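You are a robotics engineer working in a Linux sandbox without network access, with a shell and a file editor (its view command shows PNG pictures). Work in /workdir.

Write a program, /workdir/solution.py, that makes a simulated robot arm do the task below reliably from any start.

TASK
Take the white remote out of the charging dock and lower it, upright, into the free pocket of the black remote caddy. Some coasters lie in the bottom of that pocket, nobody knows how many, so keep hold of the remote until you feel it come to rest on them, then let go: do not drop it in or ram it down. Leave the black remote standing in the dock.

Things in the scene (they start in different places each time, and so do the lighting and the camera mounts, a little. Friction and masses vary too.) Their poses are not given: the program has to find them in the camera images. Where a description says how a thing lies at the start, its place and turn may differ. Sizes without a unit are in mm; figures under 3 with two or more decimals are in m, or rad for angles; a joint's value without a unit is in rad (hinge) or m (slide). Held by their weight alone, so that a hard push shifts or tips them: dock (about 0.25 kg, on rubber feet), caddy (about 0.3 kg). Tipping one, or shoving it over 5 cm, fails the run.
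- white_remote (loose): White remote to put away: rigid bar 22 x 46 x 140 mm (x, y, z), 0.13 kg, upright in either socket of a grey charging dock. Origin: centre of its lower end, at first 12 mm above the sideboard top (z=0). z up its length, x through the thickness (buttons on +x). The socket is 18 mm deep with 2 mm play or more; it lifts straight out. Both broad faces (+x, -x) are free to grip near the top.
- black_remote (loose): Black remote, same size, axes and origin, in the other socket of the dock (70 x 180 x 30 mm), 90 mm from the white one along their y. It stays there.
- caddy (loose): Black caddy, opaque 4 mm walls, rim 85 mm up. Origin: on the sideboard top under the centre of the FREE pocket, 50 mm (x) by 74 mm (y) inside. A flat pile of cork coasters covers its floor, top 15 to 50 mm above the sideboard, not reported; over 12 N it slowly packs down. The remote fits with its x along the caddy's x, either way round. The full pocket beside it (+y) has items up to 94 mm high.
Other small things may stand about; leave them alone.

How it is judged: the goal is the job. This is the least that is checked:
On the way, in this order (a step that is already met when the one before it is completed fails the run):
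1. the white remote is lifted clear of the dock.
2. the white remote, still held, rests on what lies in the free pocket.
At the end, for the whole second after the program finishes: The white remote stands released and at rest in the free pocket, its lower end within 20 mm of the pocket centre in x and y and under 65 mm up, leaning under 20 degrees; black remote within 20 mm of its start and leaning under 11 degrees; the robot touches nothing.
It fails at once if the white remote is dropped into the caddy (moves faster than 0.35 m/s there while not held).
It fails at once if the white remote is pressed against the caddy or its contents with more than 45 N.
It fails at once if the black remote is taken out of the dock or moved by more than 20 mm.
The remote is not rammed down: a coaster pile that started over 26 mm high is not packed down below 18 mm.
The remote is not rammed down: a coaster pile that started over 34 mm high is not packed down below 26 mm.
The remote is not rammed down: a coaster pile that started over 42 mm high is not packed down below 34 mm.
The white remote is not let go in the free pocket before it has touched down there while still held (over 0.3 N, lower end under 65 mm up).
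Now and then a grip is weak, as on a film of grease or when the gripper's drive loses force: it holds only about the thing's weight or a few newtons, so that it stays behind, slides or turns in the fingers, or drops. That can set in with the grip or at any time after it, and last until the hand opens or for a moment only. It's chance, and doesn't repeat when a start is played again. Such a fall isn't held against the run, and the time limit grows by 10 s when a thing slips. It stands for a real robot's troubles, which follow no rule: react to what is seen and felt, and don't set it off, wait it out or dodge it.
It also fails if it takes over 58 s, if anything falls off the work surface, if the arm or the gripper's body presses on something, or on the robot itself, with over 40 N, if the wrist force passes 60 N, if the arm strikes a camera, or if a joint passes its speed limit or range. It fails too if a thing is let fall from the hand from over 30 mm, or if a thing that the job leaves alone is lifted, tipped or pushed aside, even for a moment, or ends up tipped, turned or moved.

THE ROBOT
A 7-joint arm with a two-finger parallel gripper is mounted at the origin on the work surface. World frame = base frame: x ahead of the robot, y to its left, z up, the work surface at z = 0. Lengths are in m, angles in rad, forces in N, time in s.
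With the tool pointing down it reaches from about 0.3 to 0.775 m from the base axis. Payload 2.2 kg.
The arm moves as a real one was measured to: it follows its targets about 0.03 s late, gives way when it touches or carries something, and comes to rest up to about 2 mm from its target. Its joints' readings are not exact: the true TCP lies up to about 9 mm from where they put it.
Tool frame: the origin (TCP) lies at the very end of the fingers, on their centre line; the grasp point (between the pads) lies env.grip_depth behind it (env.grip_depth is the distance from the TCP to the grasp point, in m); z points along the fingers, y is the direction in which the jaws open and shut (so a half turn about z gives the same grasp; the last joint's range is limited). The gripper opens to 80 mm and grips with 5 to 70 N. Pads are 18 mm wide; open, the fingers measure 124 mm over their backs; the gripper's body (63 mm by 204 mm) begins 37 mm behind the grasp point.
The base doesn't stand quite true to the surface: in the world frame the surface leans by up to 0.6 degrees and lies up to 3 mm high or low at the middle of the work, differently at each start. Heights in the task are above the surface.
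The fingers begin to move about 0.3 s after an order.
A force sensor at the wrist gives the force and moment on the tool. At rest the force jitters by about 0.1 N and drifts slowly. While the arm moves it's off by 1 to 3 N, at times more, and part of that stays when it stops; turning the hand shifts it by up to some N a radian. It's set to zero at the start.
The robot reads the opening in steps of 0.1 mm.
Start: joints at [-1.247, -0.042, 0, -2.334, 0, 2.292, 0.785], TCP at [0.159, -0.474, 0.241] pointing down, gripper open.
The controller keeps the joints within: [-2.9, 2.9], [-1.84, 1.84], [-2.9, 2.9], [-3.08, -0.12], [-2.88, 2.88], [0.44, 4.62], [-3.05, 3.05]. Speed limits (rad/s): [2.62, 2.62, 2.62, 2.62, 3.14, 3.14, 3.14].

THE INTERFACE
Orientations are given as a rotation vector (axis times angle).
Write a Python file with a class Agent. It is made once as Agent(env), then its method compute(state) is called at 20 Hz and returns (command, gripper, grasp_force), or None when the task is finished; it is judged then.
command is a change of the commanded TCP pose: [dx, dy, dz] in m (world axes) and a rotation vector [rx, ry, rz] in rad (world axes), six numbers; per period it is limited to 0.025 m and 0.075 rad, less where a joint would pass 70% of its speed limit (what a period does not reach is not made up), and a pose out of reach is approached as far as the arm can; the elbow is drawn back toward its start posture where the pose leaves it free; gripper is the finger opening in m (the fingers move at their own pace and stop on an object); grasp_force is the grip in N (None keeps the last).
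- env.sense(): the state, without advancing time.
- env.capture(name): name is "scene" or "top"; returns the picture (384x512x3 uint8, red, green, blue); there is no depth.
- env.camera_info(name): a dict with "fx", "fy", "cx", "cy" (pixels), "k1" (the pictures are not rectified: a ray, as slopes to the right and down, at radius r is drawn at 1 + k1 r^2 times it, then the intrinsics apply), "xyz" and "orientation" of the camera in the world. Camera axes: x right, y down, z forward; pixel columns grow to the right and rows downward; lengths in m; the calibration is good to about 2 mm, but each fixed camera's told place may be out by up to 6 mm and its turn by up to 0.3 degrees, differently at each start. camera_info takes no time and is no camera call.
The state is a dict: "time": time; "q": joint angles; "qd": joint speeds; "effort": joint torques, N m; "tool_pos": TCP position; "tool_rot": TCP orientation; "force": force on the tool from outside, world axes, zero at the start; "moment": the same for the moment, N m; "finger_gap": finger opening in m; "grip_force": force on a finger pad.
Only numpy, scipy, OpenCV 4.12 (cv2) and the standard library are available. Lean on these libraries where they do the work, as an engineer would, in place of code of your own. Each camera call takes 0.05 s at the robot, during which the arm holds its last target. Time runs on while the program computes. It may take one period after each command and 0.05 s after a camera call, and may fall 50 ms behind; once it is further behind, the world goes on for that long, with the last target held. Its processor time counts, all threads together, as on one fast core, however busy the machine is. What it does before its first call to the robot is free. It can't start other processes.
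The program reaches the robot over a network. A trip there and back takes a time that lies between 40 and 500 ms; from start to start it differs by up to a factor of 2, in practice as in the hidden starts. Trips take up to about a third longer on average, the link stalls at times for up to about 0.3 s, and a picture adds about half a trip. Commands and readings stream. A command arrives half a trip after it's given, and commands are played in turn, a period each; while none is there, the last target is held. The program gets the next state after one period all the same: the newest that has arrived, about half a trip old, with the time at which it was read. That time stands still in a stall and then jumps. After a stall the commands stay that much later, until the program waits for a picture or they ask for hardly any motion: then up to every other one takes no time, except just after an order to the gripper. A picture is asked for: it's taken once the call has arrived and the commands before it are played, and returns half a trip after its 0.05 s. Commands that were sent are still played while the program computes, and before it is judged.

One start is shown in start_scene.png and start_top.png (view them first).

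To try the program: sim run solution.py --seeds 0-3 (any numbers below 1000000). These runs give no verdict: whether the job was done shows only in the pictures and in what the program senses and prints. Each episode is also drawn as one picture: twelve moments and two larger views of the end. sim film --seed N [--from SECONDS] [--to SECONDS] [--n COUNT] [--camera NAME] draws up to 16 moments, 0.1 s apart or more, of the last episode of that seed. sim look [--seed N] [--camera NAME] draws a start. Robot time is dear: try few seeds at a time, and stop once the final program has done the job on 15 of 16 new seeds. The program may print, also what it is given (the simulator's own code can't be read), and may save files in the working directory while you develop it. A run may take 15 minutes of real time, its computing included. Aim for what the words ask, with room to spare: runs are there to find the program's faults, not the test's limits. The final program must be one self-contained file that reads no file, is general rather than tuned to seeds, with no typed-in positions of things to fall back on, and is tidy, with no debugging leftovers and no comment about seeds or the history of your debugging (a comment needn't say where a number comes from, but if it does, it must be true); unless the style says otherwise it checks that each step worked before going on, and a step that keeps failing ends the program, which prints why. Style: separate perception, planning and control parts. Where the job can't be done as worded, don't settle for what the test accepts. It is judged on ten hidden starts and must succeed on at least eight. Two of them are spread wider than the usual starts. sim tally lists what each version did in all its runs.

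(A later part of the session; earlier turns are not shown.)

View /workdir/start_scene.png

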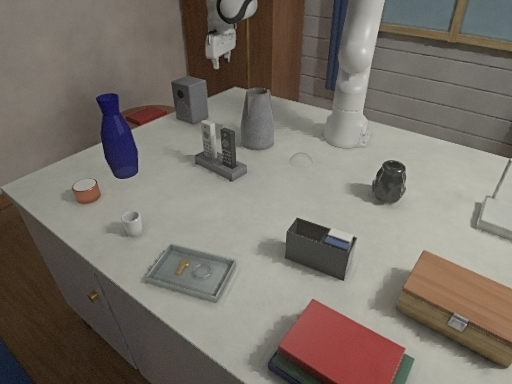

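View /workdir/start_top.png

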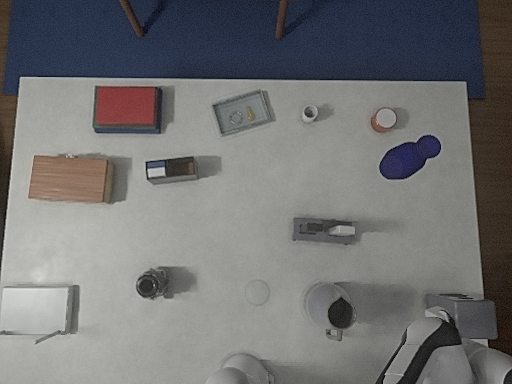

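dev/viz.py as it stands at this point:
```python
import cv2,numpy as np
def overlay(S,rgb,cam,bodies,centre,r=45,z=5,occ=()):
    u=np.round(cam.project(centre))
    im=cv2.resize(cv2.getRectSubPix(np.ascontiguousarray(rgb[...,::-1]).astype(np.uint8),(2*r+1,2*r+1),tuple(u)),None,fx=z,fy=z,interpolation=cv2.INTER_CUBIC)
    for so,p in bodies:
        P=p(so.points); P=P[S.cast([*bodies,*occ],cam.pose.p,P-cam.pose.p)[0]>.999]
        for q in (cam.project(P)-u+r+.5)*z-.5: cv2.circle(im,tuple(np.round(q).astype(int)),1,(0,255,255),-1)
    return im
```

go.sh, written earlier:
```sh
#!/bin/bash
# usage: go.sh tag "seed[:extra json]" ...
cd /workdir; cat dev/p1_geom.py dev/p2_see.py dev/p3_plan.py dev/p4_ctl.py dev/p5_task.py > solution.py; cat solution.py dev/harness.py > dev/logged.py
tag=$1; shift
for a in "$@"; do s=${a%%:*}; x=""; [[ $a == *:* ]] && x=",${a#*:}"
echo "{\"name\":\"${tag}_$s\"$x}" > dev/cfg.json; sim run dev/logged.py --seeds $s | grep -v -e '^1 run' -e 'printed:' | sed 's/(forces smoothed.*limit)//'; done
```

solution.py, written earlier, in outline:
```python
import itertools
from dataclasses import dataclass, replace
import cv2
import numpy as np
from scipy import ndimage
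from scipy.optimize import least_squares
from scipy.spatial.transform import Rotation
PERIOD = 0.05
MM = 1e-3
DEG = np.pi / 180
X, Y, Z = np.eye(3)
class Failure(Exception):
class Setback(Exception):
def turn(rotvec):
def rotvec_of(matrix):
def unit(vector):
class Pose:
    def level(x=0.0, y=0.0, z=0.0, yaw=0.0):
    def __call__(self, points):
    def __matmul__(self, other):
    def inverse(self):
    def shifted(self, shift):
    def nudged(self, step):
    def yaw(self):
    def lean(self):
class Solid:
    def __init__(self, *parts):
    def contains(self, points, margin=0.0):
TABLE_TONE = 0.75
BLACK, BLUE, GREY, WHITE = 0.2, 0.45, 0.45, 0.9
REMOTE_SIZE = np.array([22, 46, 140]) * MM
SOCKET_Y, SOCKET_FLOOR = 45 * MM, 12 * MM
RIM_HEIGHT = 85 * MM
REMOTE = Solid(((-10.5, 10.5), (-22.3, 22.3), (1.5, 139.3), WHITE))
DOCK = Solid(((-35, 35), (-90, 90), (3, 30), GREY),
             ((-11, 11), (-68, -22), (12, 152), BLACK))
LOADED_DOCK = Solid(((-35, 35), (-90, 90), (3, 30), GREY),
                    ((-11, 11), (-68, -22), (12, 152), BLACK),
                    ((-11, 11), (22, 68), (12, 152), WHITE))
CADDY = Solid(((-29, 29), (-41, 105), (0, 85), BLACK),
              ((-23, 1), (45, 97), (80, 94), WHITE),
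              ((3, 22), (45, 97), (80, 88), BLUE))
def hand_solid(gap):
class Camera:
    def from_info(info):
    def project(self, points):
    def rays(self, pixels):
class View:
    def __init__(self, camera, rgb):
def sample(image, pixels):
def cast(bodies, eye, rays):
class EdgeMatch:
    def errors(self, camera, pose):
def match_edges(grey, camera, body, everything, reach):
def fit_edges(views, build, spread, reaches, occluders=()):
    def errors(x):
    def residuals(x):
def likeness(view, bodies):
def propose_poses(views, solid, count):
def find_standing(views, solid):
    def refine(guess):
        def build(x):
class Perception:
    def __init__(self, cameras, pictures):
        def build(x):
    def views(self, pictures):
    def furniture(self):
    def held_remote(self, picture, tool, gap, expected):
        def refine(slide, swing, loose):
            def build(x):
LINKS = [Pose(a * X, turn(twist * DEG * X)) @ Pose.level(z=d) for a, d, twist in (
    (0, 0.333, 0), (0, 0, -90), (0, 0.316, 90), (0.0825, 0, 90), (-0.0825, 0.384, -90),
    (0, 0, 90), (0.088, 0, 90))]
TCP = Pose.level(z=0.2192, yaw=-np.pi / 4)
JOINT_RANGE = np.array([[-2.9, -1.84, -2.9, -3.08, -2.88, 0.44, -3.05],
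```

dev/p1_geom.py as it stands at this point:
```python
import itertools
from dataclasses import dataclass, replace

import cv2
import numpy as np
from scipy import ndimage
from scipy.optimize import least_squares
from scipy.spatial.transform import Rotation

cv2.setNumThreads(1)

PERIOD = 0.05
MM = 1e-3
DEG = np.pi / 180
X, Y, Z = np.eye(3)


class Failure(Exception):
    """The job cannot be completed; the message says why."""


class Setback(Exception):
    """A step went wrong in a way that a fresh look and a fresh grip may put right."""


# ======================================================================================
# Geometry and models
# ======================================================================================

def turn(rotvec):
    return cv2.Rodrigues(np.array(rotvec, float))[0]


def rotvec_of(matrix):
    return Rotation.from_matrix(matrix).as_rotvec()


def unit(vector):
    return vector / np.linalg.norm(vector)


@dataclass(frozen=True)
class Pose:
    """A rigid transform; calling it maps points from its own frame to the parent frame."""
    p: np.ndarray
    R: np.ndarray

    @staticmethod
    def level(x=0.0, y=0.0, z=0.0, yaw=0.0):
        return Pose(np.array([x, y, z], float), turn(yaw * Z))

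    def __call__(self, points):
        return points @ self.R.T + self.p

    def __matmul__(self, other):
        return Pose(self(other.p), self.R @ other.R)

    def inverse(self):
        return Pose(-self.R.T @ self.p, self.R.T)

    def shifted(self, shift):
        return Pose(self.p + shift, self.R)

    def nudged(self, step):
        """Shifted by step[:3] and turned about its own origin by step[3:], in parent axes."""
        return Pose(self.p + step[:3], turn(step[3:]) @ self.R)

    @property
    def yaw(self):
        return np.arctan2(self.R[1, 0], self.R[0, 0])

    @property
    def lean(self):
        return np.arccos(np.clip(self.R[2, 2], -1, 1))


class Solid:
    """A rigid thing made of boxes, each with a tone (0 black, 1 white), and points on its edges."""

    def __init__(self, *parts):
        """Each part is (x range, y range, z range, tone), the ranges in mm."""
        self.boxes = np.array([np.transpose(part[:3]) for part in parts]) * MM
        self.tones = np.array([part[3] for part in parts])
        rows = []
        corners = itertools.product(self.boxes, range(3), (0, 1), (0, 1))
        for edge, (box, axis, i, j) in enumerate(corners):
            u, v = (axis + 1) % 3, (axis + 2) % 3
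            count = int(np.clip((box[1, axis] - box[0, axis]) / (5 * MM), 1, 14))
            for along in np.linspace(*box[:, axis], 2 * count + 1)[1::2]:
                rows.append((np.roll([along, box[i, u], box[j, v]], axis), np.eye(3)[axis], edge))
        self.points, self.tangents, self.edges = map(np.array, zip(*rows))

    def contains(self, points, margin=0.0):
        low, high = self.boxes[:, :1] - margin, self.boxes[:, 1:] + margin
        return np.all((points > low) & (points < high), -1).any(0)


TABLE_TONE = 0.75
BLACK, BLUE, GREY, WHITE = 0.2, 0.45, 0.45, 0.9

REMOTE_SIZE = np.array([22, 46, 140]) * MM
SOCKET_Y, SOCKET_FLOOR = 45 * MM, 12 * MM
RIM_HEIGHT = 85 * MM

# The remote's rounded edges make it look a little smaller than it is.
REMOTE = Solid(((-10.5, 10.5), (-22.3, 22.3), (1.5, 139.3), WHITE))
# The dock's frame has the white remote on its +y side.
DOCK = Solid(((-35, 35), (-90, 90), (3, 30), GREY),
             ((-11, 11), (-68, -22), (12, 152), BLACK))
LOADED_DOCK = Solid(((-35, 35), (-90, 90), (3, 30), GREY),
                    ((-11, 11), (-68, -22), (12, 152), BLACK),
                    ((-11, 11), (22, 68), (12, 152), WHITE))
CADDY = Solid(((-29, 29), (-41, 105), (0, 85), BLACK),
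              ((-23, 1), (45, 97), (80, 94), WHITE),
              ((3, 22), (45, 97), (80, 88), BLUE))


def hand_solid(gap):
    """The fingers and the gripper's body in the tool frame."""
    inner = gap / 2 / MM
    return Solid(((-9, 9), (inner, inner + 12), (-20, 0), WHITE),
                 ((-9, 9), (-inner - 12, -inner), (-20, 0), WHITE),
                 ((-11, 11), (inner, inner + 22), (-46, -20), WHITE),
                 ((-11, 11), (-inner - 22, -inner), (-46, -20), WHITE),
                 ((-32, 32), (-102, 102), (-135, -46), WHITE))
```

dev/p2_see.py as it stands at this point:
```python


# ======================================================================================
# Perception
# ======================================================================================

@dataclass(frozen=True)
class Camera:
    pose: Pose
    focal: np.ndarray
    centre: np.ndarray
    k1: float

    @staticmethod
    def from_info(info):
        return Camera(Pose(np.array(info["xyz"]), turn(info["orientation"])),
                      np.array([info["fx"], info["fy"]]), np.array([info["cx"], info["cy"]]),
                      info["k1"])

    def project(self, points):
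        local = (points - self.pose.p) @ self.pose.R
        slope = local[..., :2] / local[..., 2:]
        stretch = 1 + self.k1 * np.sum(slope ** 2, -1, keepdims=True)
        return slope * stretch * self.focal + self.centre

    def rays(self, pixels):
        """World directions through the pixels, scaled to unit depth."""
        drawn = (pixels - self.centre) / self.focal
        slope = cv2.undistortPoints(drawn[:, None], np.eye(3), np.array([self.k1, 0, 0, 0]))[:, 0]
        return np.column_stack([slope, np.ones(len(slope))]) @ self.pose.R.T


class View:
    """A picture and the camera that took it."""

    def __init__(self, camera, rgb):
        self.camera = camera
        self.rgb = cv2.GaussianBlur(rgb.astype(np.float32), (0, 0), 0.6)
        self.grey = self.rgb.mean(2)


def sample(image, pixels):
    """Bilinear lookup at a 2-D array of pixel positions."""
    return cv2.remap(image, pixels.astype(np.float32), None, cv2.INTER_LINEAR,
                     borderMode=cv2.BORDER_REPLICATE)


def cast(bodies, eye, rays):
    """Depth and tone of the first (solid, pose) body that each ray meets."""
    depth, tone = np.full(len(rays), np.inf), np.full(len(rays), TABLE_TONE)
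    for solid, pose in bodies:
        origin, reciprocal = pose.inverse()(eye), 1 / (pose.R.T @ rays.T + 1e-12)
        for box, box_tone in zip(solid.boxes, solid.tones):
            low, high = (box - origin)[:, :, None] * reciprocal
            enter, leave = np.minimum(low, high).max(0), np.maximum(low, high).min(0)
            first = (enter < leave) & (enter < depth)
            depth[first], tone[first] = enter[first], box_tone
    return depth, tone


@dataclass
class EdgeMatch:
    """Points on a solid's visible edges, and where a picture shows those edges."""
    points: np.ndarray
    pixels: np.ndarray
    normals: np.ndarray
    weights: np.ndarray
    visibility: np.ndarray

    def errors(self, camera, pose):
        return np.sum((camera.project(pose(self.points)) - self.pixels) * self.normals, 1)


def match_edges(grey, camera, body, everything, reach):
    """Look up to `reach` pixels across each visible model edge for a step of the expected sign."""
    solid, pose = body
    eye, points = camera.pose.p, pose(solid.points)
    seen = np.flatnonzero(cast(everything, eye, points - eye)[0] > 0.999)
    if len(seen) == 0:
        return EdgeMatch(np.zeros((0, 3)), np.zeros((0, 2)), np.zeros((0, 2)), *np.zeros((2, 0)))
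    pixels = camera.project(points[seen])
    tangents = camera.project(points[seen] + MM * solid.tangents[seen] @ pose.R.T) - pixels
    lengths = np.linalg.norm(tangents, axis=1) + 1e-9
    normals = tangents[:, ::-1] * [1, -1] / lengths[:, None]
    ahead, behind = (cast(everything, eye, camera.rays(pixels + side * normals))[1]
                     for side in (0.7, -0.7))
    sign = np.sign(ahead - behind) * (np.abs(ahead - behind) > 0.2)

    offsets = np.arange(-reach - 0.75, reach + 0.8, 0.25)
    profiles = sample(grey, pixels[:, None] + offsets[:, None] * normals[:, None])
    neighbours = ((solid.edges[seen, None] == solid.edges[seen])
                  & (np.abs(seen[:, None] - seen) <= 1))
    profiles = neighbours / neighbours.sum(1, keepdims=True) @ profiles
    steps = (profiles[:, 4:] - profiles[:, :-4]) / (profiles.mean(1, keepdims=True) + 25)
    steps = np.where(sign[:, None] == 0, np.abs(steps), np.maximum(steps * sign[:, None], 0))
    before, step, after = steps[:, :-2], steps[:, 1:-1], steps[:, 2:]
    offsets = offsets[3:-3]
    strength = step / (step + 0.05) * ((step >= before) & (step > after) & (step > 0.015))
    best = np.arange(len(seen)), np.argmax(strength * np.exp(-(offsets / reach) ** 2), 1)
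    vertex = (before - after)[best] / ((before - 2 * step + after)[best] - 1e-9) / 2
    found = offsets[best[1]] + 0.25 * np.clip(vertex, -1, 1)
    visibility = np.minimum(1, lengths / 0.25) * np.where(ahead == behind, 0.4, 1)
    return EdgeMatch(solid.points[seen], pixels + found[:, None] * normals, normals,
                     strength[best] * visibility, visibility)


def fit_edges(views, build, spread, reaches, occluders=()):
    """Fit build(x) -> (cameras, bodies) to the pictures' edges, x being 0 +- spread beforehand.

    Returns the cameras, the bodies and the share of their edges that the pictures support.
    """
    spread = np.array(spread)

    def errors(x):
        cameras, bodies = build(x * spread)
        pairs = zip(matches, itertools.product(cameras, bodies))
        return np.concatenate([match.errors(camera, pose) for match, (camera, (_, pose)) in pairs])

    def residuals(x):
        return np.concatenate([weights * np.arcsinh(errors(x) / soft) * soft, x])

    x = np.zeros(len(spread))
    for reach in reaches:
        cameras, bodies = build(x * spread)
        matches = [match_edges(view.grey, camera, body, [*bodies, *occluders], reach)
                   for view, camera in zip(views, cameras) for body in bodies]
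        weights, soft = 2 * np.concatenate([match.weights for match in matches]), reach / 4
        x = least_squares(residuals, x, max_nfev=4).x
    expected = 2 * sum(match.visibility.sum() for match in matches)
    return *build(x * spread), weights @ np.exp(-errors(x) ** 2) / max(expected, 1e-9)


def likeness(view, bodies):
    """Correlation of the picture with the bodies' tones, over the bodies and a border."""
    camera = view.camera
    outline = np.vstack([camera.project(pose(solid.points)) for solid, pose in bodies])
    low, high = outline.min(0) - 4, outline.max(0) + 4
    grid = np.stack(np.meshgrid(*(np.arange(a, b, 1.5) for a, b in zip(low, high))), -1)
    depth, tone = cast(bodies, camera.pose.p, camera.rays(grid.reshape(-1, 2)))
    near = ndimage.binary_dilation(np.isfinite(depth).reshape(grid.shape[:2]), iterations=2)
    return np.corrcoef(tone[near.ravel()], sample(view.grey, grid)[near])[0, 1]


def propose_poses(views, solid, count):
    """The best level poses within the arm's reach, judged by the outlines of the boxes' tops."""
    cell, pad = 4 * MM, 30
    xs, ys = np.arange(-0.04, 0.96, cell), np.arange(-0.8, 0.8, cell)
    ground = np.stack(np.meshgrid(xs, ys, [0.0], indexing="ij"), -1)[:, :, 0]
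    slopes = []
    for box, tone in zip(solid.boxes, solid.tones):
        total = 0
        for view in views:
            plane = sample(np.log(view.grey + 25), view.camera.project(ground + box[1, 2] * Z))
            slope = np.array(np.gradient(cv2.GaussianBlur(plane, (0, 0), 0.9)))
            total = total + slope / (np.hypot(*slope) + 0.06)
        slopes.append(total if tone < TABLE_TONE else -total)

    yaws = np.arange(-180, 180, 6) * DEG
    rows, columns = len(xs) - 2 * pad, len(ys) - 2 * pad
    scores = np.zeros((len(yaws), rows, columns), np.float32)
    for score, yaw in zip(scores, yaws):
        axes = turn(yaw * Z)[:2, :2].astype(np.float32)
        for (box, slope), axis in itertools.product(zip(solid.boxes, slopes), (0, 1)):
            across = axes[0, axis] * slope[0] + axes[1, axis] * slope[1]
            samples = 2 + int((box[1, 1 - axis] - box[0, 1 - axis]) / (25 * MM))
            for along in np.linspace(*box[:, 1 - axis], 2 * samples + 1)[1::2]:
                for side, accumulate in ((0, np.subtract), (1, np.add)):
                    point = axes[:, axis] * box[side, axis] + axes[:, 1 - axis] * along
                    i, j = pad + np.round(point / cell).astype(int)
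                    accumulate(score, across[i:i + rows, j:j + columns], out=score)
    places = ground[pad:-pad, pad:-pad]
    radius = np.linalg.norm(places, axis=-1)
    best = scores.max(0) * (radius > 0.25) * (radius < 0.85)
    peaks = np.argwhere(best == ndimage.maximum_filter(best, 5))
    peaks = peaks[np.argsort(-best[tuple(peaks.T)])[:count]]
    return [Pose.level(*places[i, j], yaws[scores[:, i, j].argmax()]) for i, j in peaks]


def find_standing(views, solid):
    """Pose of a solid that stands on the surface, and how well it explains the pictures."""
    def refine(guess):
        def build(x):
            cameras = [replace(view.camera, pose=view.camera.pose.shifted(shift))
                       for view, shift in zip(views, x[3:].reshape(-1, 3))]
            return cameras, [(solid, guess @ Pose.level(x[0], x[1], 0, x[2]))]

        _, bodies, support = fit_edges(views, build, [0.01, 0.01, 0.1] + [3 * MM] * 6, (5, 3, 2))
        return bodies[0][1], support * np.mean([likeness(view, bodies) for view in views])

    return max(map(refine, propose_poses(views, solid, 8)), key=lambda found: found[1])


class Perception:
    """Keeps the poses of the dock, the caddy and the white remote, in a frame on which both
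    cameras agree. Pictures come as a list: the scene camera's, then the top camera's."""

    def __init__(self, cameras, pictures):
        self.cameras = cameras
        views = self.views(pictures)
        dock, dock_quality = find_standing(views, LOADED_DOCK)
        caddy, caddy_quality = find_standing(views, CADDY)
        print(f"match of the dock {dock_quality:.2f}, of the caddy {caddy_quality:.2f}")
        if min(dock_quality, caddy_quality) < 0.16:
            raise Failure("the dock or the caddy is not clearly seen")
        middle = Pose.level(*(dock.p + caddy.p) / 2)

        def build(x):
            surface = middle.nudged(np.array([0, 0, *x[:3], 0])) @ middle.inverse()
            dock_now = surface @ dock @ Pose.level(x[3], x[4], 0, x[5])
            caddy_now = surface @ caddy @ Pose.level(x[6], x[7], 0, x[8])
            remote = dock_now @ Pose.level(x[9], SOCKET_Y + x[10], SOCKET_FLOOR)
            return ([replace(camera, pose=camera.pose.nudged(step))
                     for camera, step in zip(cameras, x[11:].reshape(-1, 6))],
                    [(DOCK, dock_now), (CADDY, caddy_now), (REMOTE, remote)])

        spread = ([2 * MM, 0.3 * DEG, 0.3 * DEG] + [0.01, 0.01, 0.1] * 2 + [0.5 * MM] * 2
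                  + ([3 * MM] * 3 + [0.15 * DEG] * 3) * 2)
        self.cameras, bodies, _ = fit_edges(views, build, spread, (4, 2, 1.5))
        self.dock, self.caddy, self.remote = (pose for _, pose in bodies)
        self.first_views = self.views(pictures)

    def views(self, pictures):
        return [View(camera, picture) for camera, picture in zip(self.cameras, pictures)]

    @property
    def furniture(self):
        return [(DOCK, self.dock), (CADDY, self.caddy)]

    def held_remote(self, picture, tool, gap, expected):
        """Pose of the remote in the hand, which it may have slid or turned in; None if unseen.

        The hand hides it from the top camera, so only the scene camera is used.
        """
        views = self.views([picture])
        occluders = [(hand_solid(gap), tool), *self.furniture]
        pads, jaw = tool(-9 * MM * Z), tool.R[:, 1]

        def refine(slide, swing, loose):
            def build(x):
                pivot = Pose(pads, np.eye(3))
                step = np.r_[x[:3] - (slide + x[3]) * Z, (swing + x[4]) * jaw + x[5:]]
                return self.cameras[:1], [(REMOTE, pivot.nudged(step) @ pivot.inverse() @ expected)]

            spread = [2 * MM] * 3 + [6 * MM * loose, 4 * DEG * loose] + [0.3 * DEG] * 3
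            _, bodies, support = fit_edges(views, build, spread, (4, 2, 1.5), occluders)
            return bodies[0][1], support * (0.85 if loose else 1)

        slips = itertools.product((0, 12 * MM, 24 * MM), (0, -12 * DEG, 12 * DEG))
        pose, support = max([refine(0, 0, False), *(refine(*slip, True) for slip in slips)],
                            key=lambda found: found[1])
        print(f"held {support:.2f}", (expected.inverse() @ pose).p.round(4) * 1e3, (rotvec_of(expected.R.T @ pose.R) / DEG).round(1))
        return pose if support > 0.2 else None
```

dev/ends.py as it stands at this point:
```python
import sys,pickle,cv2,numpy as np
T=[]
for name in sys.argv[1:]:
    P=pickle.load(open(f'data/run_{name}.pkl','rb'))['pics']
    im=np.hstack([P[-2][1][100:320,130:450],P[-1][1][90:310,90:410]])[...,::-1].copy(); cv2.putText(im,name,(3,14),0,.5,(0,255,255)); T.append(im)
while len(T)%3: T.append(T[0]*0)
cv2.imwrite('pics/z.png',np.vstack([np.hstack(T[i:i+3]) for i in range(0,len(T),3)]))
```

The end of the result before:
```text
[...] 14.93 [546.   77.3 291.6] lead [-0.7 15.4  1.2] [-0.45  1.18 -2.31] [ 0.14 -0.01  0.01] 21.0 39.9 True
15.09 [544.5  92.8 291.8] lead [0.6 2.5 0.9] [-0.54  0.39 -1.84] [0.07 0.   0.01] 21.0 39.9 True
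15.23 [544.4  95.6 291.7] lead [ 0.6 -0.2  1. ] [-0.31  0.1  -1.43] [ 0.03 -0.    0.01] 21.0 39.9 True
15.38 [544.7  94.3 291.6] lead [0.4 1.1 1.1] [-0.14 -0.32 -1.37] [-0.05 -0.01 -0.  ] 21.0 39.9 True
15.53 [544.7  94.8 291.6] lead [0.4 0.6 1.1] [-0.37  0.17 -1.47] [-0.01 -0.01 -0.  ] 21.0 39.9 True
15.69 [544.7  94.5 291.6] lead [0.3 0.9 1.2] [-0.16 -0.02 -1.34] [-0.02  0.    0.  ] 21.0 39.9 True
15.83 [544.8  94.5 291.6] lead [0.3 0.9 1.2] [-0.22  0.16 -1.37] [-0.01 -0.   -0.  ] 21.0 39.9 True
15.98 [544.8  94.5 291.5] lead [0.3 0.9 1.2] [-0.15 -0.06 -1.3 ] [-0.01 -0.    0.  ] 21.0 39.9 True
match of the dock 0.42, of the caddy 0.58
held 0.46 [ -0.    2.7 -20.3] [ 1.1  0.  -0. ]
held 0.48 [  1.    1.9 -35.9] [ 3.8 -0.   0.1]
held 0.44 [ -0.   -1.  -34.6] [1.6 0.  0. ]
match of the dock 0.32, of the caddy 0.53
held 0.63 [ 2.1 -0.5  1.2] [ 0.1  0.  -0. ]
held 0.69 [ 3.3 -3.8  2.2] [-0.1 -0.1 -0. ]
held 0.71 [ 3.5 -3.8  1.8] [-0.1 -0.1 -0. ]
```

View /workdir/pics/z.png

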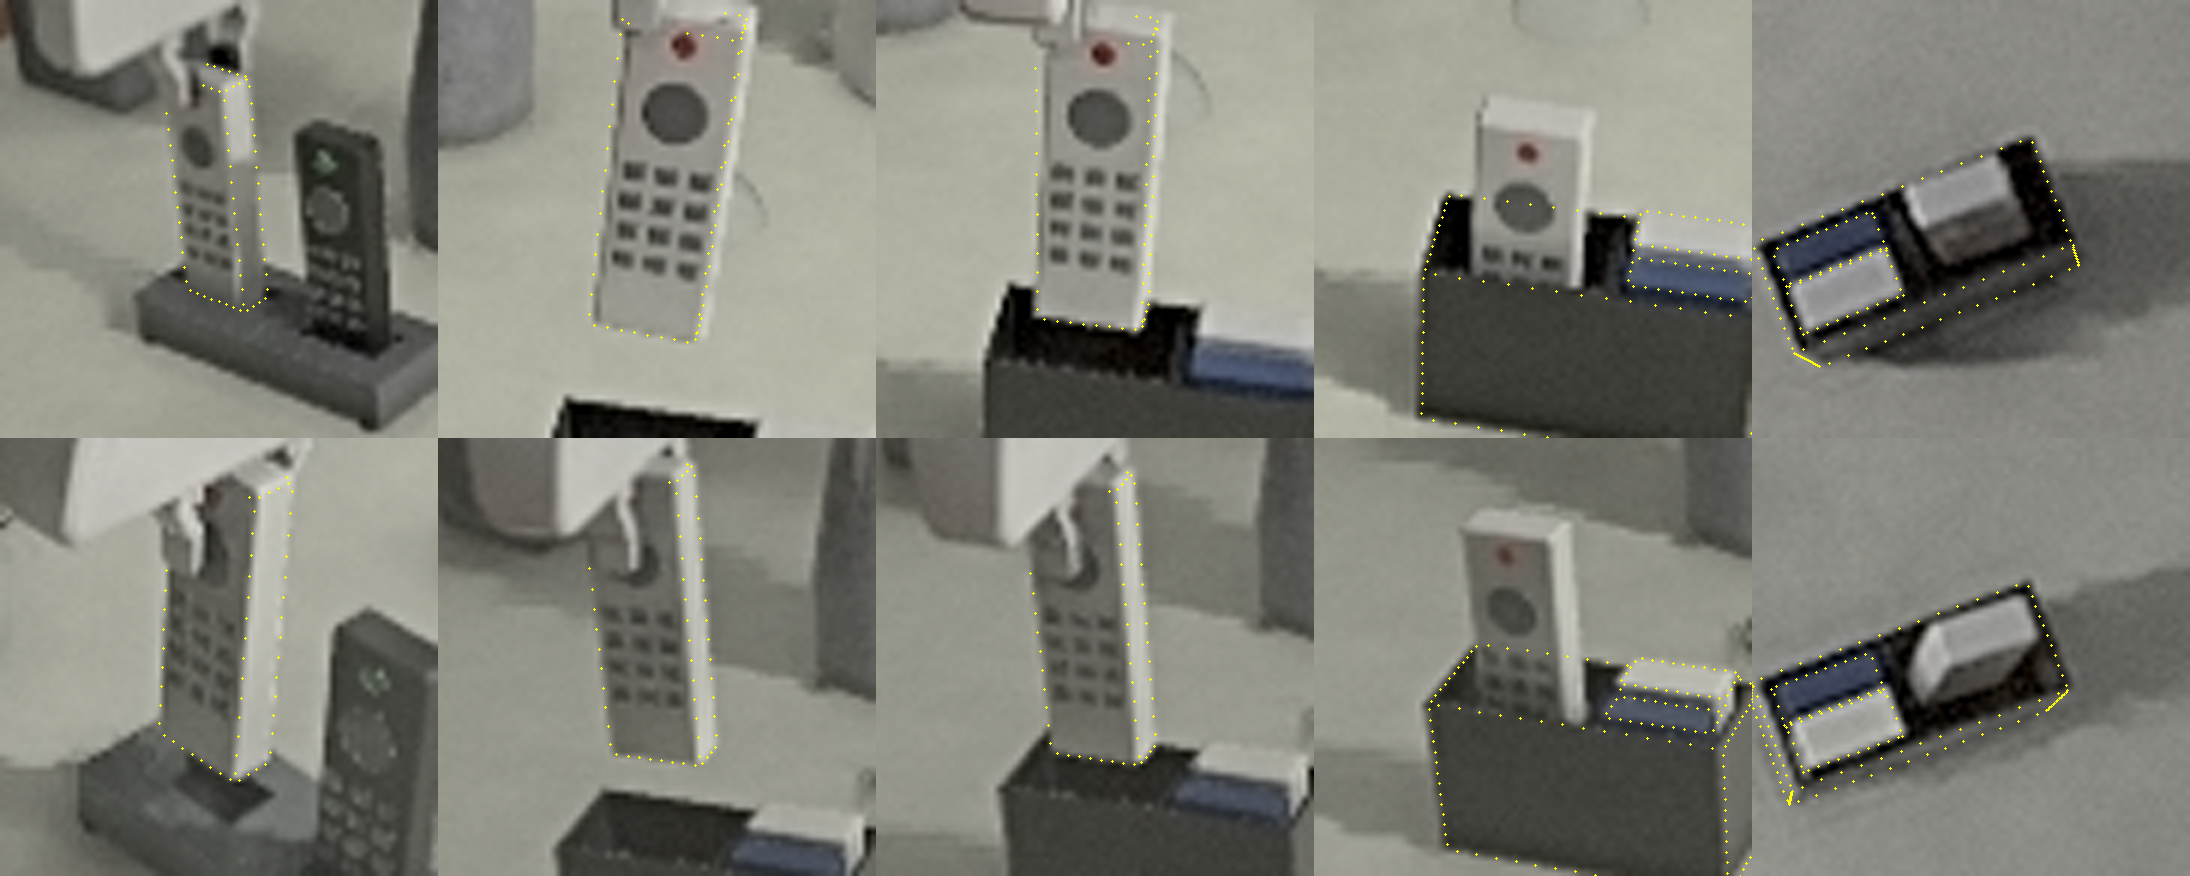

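```bash
cd /workdir; python3 - <<'E'
p='dev/p1_geom.py'; s=open(p).read()
s=s.replace('''

def hand_solid(gap):''','''
REMOTE_MIDDLE = Pose.level(z=REMOTE_SIZE[2] / 2)
# The half turns that leave the remote's outline as it is; the last two swap its ends.
HALF_TURNS = [REMOTE_MIDDLE @ Pose(np.zeros(3), np.diag(signs)) @ REMOTE_MIDDLE.inverse()
              for signs in ((1.0, 1, 1), (-1.0, -1, 1), (1.0, -1, -1), (-1.0, 1, -1))]


def button_face():
    """Points on the remote's +x face, and how dark the buttons make each of them."""
    y, z = np.meshgrid(np.arange(-18, 19, 2), np.arange(5, 136, 2))
    keys = (np.abs((y + 6.5) % 13 - 6.5) < 4) & (np.abs((z - 28.5) % 13 - 6.5) < 3) & (abs(z - 55) < 26)
    dark = keys | (np.hypot(y, z - 102) < 13) | (np.hypot(y, z - 130) < 5)
    return (np.column_stack([np.full(y.size, 11.5), y.ravel(), z.ravel()]) * MM,
            ndimage.gaussian_filter(dark.astype(float), 1.2).ravel())


FACE_POINTS, FACE_DARKNESS = button_face()


def hand_solid(gap):''')
open(p,'w').write(s)
p='dev/p2_see.py'; s=open(p).read()
s=s.replace('''def likeness(view, bodies):
    """Correlation of the picture with the bodies' tones, over the bodies and a border."""
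    camera = view.camera
    outline = np.vstack([camera.project(pose(solid.points)) for solid, pose in bodies])
    low, high = outline.min(0) - 4, outline.max(0) + 4
    grid = np.stack(np.meshgrid(*(np.arange(a, b, 1.5) for a, b in zip(low, high))), -1)
    depth, tone = cast(bodies, camera.pose.p, camera.rays(grid.reshape(-1, 2)))
''','''def pixels_around(camera, body, spacing):
    """A grid of pixel positions that covers the body and a border."""
    solid, pose = body
    outline = camera.project(pose(solid.points))
    ranges = (np.arange(a - 4, b + 4, spacing) for a, b in zip(outline.min(0), outline.max(0)))
    return np.stack(np.meshgrid(*ranges), -1)


def likeness(view, body):
    """Correlation of the picture with the body's tones, over the body and a border."""
    camera = view.camera
    grid = pixels_around(camera, body, 1.5)
    depth, tone = cast([body], camera.pose.p, camera.rays(grid.reshape(-1, 2)))
''').replace("likeness(view, bodies) for view","likeness(view, bodies[0]) for view")
s=s.replace('''class Perception:''','''def silhouette(camera, pose, occluders, spacing):
    """Pixel positions at which the remote shows."""
    pixels = pixels_around(camera, (REMOTE, pose), spacing).reshape(-1, 2)
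    eye, rays = camera.pose.p, camera.rays(pixels)
    return pixels[cast([(REMOTE, pose)], eye, rays)[0] < cast(occluders, eye, rays)[0]]


def without_remote(view, pose):
    """The grey picture with the remote painted out."""
    mask = np.zeros(view.grey.shape, np.uint8)
    outline = cv2.convexHull(view.camera.project(pose(REMOTE.points)).round().astype(np.int32))
    cv2.fillConvexPoly(mask, outline, 1)
    return cv2.inpaint(view.grey, cv2.dilate(mask, np.ones((5, 5))), 3, cv2.INPAINT_NS)


def white_arrivals(grey, background):
    """For each pixel: 1 if something white has come, 0.3 for other changes, -1 for none."""
    table = cv2.medianBlur(background.astype(np.uint8), 61)
    ratio = (grey + 10) / (background + 10)
    white = (ratio > 1.06) & (grey > 1.06 * table)
    return np.select([white, np.abs(ratio - 1) > 0.04], [1, 0.3], -1).astype(np.float32)


def poses_under_patches(camera, mask):
    """Ways in which the remote could lie or stand to show as the top view's largest patches."""
    mask = cv2.morphologyEx(mask.astype(np.uint8), cv2.MORPH_CLOSE, np.ones((3, 3)))
    patches, _ = cv2.findContours(mask, cv2.RETR_EXTERNAL, cv2.CHAIN_APPROX_NONE)
    for patch in sorted(patches, key=cv2.contourArea)[-2:]:
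        centre, (width, height), angle = cv2.minAreaRect(patch)
        angle = (angle if width > height else angle + 90) * DEG
        rays = camera.rays(np.array([centre, np.add(centre, [np.cos(angle), np.sin(angle)])]))

        def frame_at(z):
            middle, ahead = camera.pose.p + rays * (z - camera.pose.p[2]) / rays[:, 2:]
            return Pose.level(*middle, np.arctan2(*(ahead - middle)[1::-1]))

        for floor in (0, DOCK_HEIGHT):
            top = frame_at(floor + REMOTE_SIZE[2])
            yield top @ Pose.level(z=-REMOTE_SIZE[2], yaw=np.pi / 2)
        slopes = [(0, floor) for floor in (0, DOCK_HEIGHT, RIM_HEIGHT)]
        slopes += [(sign * pitch * DEG, 0) for sign in (1, -1) for pitch in (14, 28, 42, 56)]
        for (pitch, floor), side in itertools.product(slopes, (0, 1)):
            half = REMOTE_SIZE[side] / 2
            upper_face = frame_at(floor + 2 * half + REMOTE_SIZE[2] / 2 * abs(np.sin(pitch)))
            lying = Pose(-half * Z, turn((np.pi / 2 - pitch) * Y) @ turn(side * np.pi / 2 * Z))
            for along in (0, -20 * MM, 20 * MM):
                yield upper_face @ Pose.level(x=along) @ lying @ REMOTE_MIDDLE.inverse()


def button_match(views, pose, occluders):
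    """Best correlation of the button pattern with a picture that shows the +x face."""
    points, matches = pose(FACE_POINTS), [0.0]
    for view in views:
        eye = view.camera.pose.p
        seen = cast(occluders, eye, points - eye)[0] > 1
        if unit(eye - pose.p) @ pose.R[:, 0] > 0.25 and seen.mean() > 0.4:
            grey = sample(view.grey, view.camera.project(points[None, seen]))[0]
            if grey.std() > 0.035 * grey.mean():
                matches.append(-np.corrcoef(grey, FACE_DARKNESS[seen])[0, 1])
    return max(matches)


def turned_by_buttons(views, pose, occluders):
    """The half turn of the pose that the buttons bear out, or None if they do not tell."""
    matches = [button_match(views, pose @ half_turn, occluders) for half_turn in HALF_TURNS]
    print("buttons", np.round(matches, 2))
    second, best = np.argsort(matches)[-2:]
    return pose @ HALF_TURNS[best] if matches[best] > max(0.4, matches[second] + 0.15) else None


class Perception:''')
s=s.replace("        self.first_views = self.views(pictures)\n","        self.first_sight = self.views(pictures), self.remote\n        self.ends_known = True\n")
s+='''
    def refine_remote(self, views, guess, occluders):
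        """Fit the remote's pose freely from a near guess; also returns the edge support."""
        def build(x):
            pose = (guess @ REMOTE_MIDDLE).nudged(x) @ REMOTE_MIDDLE.inverse()
            return self.cameras[:len(views)], [(REMOTE, pose)]

        spread = [5 * MM, 5 * MM, 3 * MM, 3 * DEG, 3 * DEG, 5 * DEG]
        _, bodies, support = fit_edges(views, build, spread, (4, 3, 2, 1.5), occluders)
        return bodies[0][1], support

    def find_remote(self, pictures, lost_at):
        """Find the remote wherever it has got to. The arm must stand as in the first pictures."""
        views = self.views(pictures)

        def build(x):
            return self.cameras, [(solid, pose @ Pose.level(dx, dy, 0, yaw)) for (solid, pose), (dx, dy, yaw)
                                  in zip(self.furniture, x.reshape(2, 3))]

        _, bodies, _ = fit_edges(views, build, [5 * MM, 5 * MM, 3 * DEG] * 2, (6, 4, 2, 1.5))
        self.dock, self.caddy = (pose for _, pose in bodies)
        first_views, first_pose = self.first_sight
        arrivals = [white_arrivals(view.grey, without_remote(first, first_pose))
                    for view, first in zip(views, first_views)]

        def cover(pose):
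            """Area in pixels of the change that this pose explains, less what it wrongly claims."""
            shown = (silhouette(camera, pose, self.furniture, 2) for camera in self.cameras)
            return 4 * sum(sample(arrival, pixels[None]).sum()
                           for arrival, pixels in zip(arrivals, shown) if len(pixels))

        guesses = [self.dock @ Pose.level(y=SOCKET_Y, z=SOCKET_FLOOR)]
        for z, roll, pitch in itertools.product((18, 32, 46), (-12, 0, 12), (-24, -12, 0, 12, 24)):
            lean = np.array([roll, pitch, 0]) * DEG
            foot = np.array([-0.5 * pitch, roll, z]) * MM
            guesses.append(self.caddy @ Pose(foot, turn(lean)))
        guesses += poses_under_patches(self.cameras[1], arrivals[1] == 1)
        fits = [self.refine_remote(views, guess, self.furniture)
                for guess in sorted(guesses, key=cover)[-8:]]
        pose, support = max(fits, key=lambda fit: fit[1] * cover(fit[0]))
        print("found", [(round(s, 2), round(cover(p))) for p, s in fits], support)
        if support < 0.25 or cover(pose) < 100:
            raise Failure("the white remote is nowhere to be seen")

        by_buttons = turned_by_buttons(views, pose, self.furniture)
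        steep = abs(pose.R[2, 2]) > np.cos(45 * DEG)
        self.ends_known = steep or by_buttons is not None
        # A remote that topples throws its top end away from where it came down.
        topward = Z if steep else ((pose @ REMOTE_MIDDLE).p - lost_at) * [1, 1, 0]
        self.remote = by_buttons or (pose if pose.R[:, 2] @ topward > 0 else pose @ HALF_TURNS[2])
'''
open(p,'w').write(s)
p='dev/p1_geom.py'; s=open(p).read()
s=s.replace("RIM_HEIGHT = 85 * MM","DOCK_HEIGHT, RIM_HEIGHT = 30 * MM, 85 * MM"); open(p,'w').write(s)
E
dev/go.sh x
cat > dev/t10.py <<'E'
import sys,pickle,time; sys.path.insert(0,'dev'); sys.path.insert(0,'.')
import solution as S
from solution import *
from viz import *
np.set_printoptions(precision=3,suppress=True,linewidth=200)
T=[]
for name in sys.argv[1:]:
    d=pickle.load(open(f'data/run_{name}.pkl','rb')); P=d['pics']; print(name,end=' ')
    per=Perception([Camera.from_info(d['info'][n]) for n in CAMERAS],[P[0][1],P[1][1]])
    k=[i for i,p in enumerate(P) if p[0]=='top'][1]
    h=[l[0] for l in d['log'] if l[4] and l[0]['time']<P[k][2]['time']]; lost=h[-5]['tool_pos']
    t=time.process_time()
    try: per.find_remote([P[k-1][1],P[k][1]],lost)
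    except Failure as e: print(e)
    r=per.remote; print('   ',r.p,r.R[2],per.ends_known,'prior agrees',r.R[:2,2]@((r@REMOTE_MIDDLE).p-lost)[:2]>0,round(time.process_time()-t,2))
    im=np.hstack([overlay(S,P[k-1+j][1],per.cameras[j],[(REMOTE,r)],r(Z*.07),r=40,z=4,occ=per.furniture) for j in(0,1)]); cv2.putText(im,name,(3,14),0,.5,(0,255,255)); T.append(im)
while len(T)%3: T.append(T[0]*0)
cv2.imwrite('pics/z.png',np.vstack([np.hstack(T[i:i+3]) for i in range(0,len(T),3)]))
E
OMP_NUM_THREADS=1 python3 dev/t10.py b_{20..31} a_{2..7}
```

View /workdir/pics/z.png

```text
b_20 match of the dock 0.42, of the caddy 0.58
found [(np.float64(0.15), 490), (np.float64(0.13), 556), (np.float64(0.15), 542), (np.float64(0.15), 579), (np.float64(0.14), 610), (np.float64(0.13), 657), (np.float64(0.16), 689), (np.float64(0.16), 739)] 0.16221717295569368
the white remote is nowhere to be seen
    [ 0.418 -0.309  0.014] [0.    0.008 1.   ] True prior agrees False 0.24
b_21 match of the dock 0.31, of the caddy 0.50
found [(np.float64(0.13), 629), (np.float64(0.16), 601), (np.float64(0.15), 629), (np.float64(0.13), 664), (np.float64(0.2), 632), (np.float64(0.18), 749), (np.float64(0.16), 752), (np.float64(0.2), 744)] 0.2027059461533936
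the white remote is nowhere to be seen
    [0.59  0.191 0.011] [0.004 0.004 1.   ] True prior agrees True 0.24
b_22 match of the dock 0.41, of the caddy 0.44
found [(np.float64(0.12), 598), (np.float64(0.12), 620), (np.float64(0.12), 638), (np.float64(0.13), 633), (np.float64(0.14), 647), (np.float64(0.14), 717), (np.float64(0.14), 674), (np.float64(0.1), 715)] 0.13549038543190536
the white remote is nowhere to be seen
    [ 0.623 -0.078  0.01 ] [-0.004 -0.002  1.   ] True prior agrees False 0.25
b_23 match of the dock 0.27, of the caddy 0.47
found [(np.float64(0.21), 584), (np.float64(0.24), 563), (np.float64(0.21), 617), (np.float64(0.2), 625), (np.float64(0.21), 626), (np.float64(0.18), 702), (np.float64(0.21), 731), (np.float64(0.26), 773)] 0.26354921395303105
buttons [0.   0.32 0.   0.  ]
    [ 0.072 -0.516  0.097] [-0.999  0.035  0.004] False prior agrees True 0.24
b_24 match of the dock 0.42, of the caddy 0.48
found [(np.float64(0.16), 661), (np.float64(0.18), 663), (np.float64(0.16), 668), (np.float64(0.19), 667), (np.float64(0.17), 705), (np.float64(0.19), 782), (np.float64(0.3), 796), (np.float64(0.24), 786)] 0.30218490002513143
buttons [0.   0.22 0.   0.19]
    [ 0.095 -0.539  0.101] [-1.    -0.001 -0.027] False prior agrees True 0.25
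b_25 match of the dock 0.34, of the caddy 0.60
found [(np.float64(0.22), 504), (np.float64(0.2), 573), (np.float64(0.21), 582), (np.float64(0.2), 555), (np.float64(0.2), 586), (np.float64(0.2), 543), (np.float64(0.24), 613), (np.float64(0.22), 625)] 0.23539605627708082
the white remote is nowhere to be seen
    [0.55  0.058 0.008] [0.004 0.008 1.   ] True prior agrees True 0.25
b_26 match of the dock 0.34, of the caddy 0.44
found [(np.float64(0.27), 662), (np.float64(0.2), 640), (np.float64(0.17), 629), (np.float64(0.17), 654), (np.float64(0.16), 655), (np.float64(0.25), 749), (np.float64(0.21), 793), (np.float64(0.22), 798)] 0.24783570184550338
the white remote is nowhere to be seen
    [0.463 0.166 0.009] [-0.001 -0.     1.   ] True prior agrees True 0.24
b_27 match of the dock 0.38, of the caddy 0.47
found [(np.float64(0.13), 531), (np.float64(0.15), 574), (np.float64(0.14), 554), (np.float64(0.19), 515), (np.float64(0.14), 537), (np.float64(0.16), 608), (np.float64(0.19), 656), (np.float64(0.19), 680)] 0.19172349946063405
the white remote is nowhere to be seen
    [ 0.661 -0.109  0.01 ] [-0.006 -0.002  1.   ] True prior agrees True 0.24
b_28 match of the dock 0.32, of the caddy 0.53
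found [(np.float64(0.15), 523), (np.float64(0.17), 619), (np.float64(0.16), 610), (np.float64(0.18), 567), (np.float64(0.18), 519), (np.float64(0.11), 579), (np.float64(0.1), 636), (np.float64(0.16), 713)] 0.1573700039373188
the white remote is nowhere to be seen
    [0.565 0.126 0.011] [-0.006  0.004  1.   ] True prior agrees True 0.25
b_29 match of the dock 0.34, of the caddy 0.55
found [(np.float64(0.17), 716), (np.float64(0.18), 713), (np.float64(0.13), 812), (np.float64(0.16), 758), (np.float64(0.16), 706), (np.float64(0.14), 745), (np.float64(0.21), 892), (np.float64(0.18), 887)] 0.210881093089725
the white remote is nowhere to be seen
    [0.572 0.255 0.006] [ 0.002 -0.012  1.   ] True prior agrees True 0.24
b_30 match of the dock 0.38, of the caddy 0.58
found [(np.float64(0.07), 746), (np.float64(0.2), 893), (np.float64(0.07), 956), (np.float64(0.12), 782), (np.float64(0.07), 870), (np.float64(0.05), 866), (np.float64(0.09), 877), (np.float64(0.07), 997)] 0.20189856572033313
the white remote is nowhere to be seen
    [0.46  0.069 0.009] [-0.003  0.008  1.   ] True prior agrees True 0.24
b_31 match of the dock 0.40, of the caddy 0.42
found [(np.float64(0.25), 579), (np.float64(0.23), 564), (np.float64(0.18), 608), (np.float64(0.25), 549), (np.float64(0.14), 653), (np.float64(0.25), 620), (np.float64(0.18), 680), (np.float64(0.22), 702)] 0.22427581842838035
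the white remote is nowhere to be seen
    [ 0.641 -0.304  0.012] [0.006 0.002 1.   ] True prior agrees True 0.23
a_2 match of the dock 0.35, of the caddy 0.43
found [(np.float64(0.2), 578), (np.float64(0.21), 573), (np.float64(0.26), 577), (np.float64(0.19), 635), (np.float64(0.2), 625), (np.float64(0.25), 685), (np.float64(0.27), 701), (np.float64(0.22), 723)] 0.2672186663202536
buttons [0.   0.   0.   0.24]
    [ 0.146 -0.577  0.1  ] [-0.999 -0.036 -0.025] False prior agrees True 0.25
a_3 match of the dock 0.38, of the caddy 0.48
found [(np.float64(0.19), 564), (np.float64(0.12), 638), (np.float64(0.13), 578), (np.float64(0.18), 622), (np.float64(0.15), 691), (np.float64(0.21), 759), (np.float64(0.23), 780), (np.float64(0.21), 784)] 0.23400221429883802
the white remote is nowhere to be seen
    [ 0.569 -0.269  0.011] [-0.004  0.002  1.   ] True prior agrees False 0.24
a_4 match of the dock 0.40, of the caddy 0.58
found [(np.float64(0.23), 610), (np.float64(0.21), 666), (np.float64(0.22), 663), (np.float64(0.1), 548), (np.float64(0.21), 733), (np.float64(0.21), 756), (np.float64(0.1), 906), (np.float64(0.12), 934)] 0.2083085591833705
the white remote is nowhere to be seen
    [0.567 0.158 0.012] [-0.002  0.001  1.   ] True prior agrees False 0.24
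a_5 match of the dock 0.44, of the caddy 0.53
found [(np.float64(0.12), 847), (np.float64(0.07), 861), (np.float64(0.08), 816), (np.float64(0.07), 852), (np.float64(0.09), 869), (np.float64(0.07), 867), (np.float64(0.14), 905), (np.float64(0.08), 928)] 0.1413975138389669
the white remote is nowhere to be seen
    [ 0.429 -0.186  0.011] [ 0.003 -0.002  1.   ] True prior agrees True 0.23
a_6 match of the dock 0.25, of the caddy 0.53
found [(np.float64(0.18), 403), (np.float64(0.14), 443), (np.float64(0.12), 454), (np.float64(0.15), 444), (np.float64(0.16), 414), (np.float64(0.17), 467), (np.float64(0.15), 475), (np.float64(0.15), 508)] 0.16897335120325685
the white remote is nowhere to be seen
    [0.622 0.322 0.01 ] [ 0.004 -0.001  1.   ] True prior agrees True 0.24
a_7 match of the dock 0.47, of the caddy 0.54
found [(np.float64(0.19), 671), (np.float64(0.25), 671), (np.float64(0.25), 664), (np.float64(0.2), 722), (np.float64(0.17), 797), (np.float64(0.25), 710), (np.float64(0.22), 833), (np.float64(0.28), 829)] 0.27537837696149103
buttons [0.   0.29 0.   0.06]
    [ 0.103 -0.517  0.096] [-1.     0.009  0.006] False prior agrees True 0.24
```

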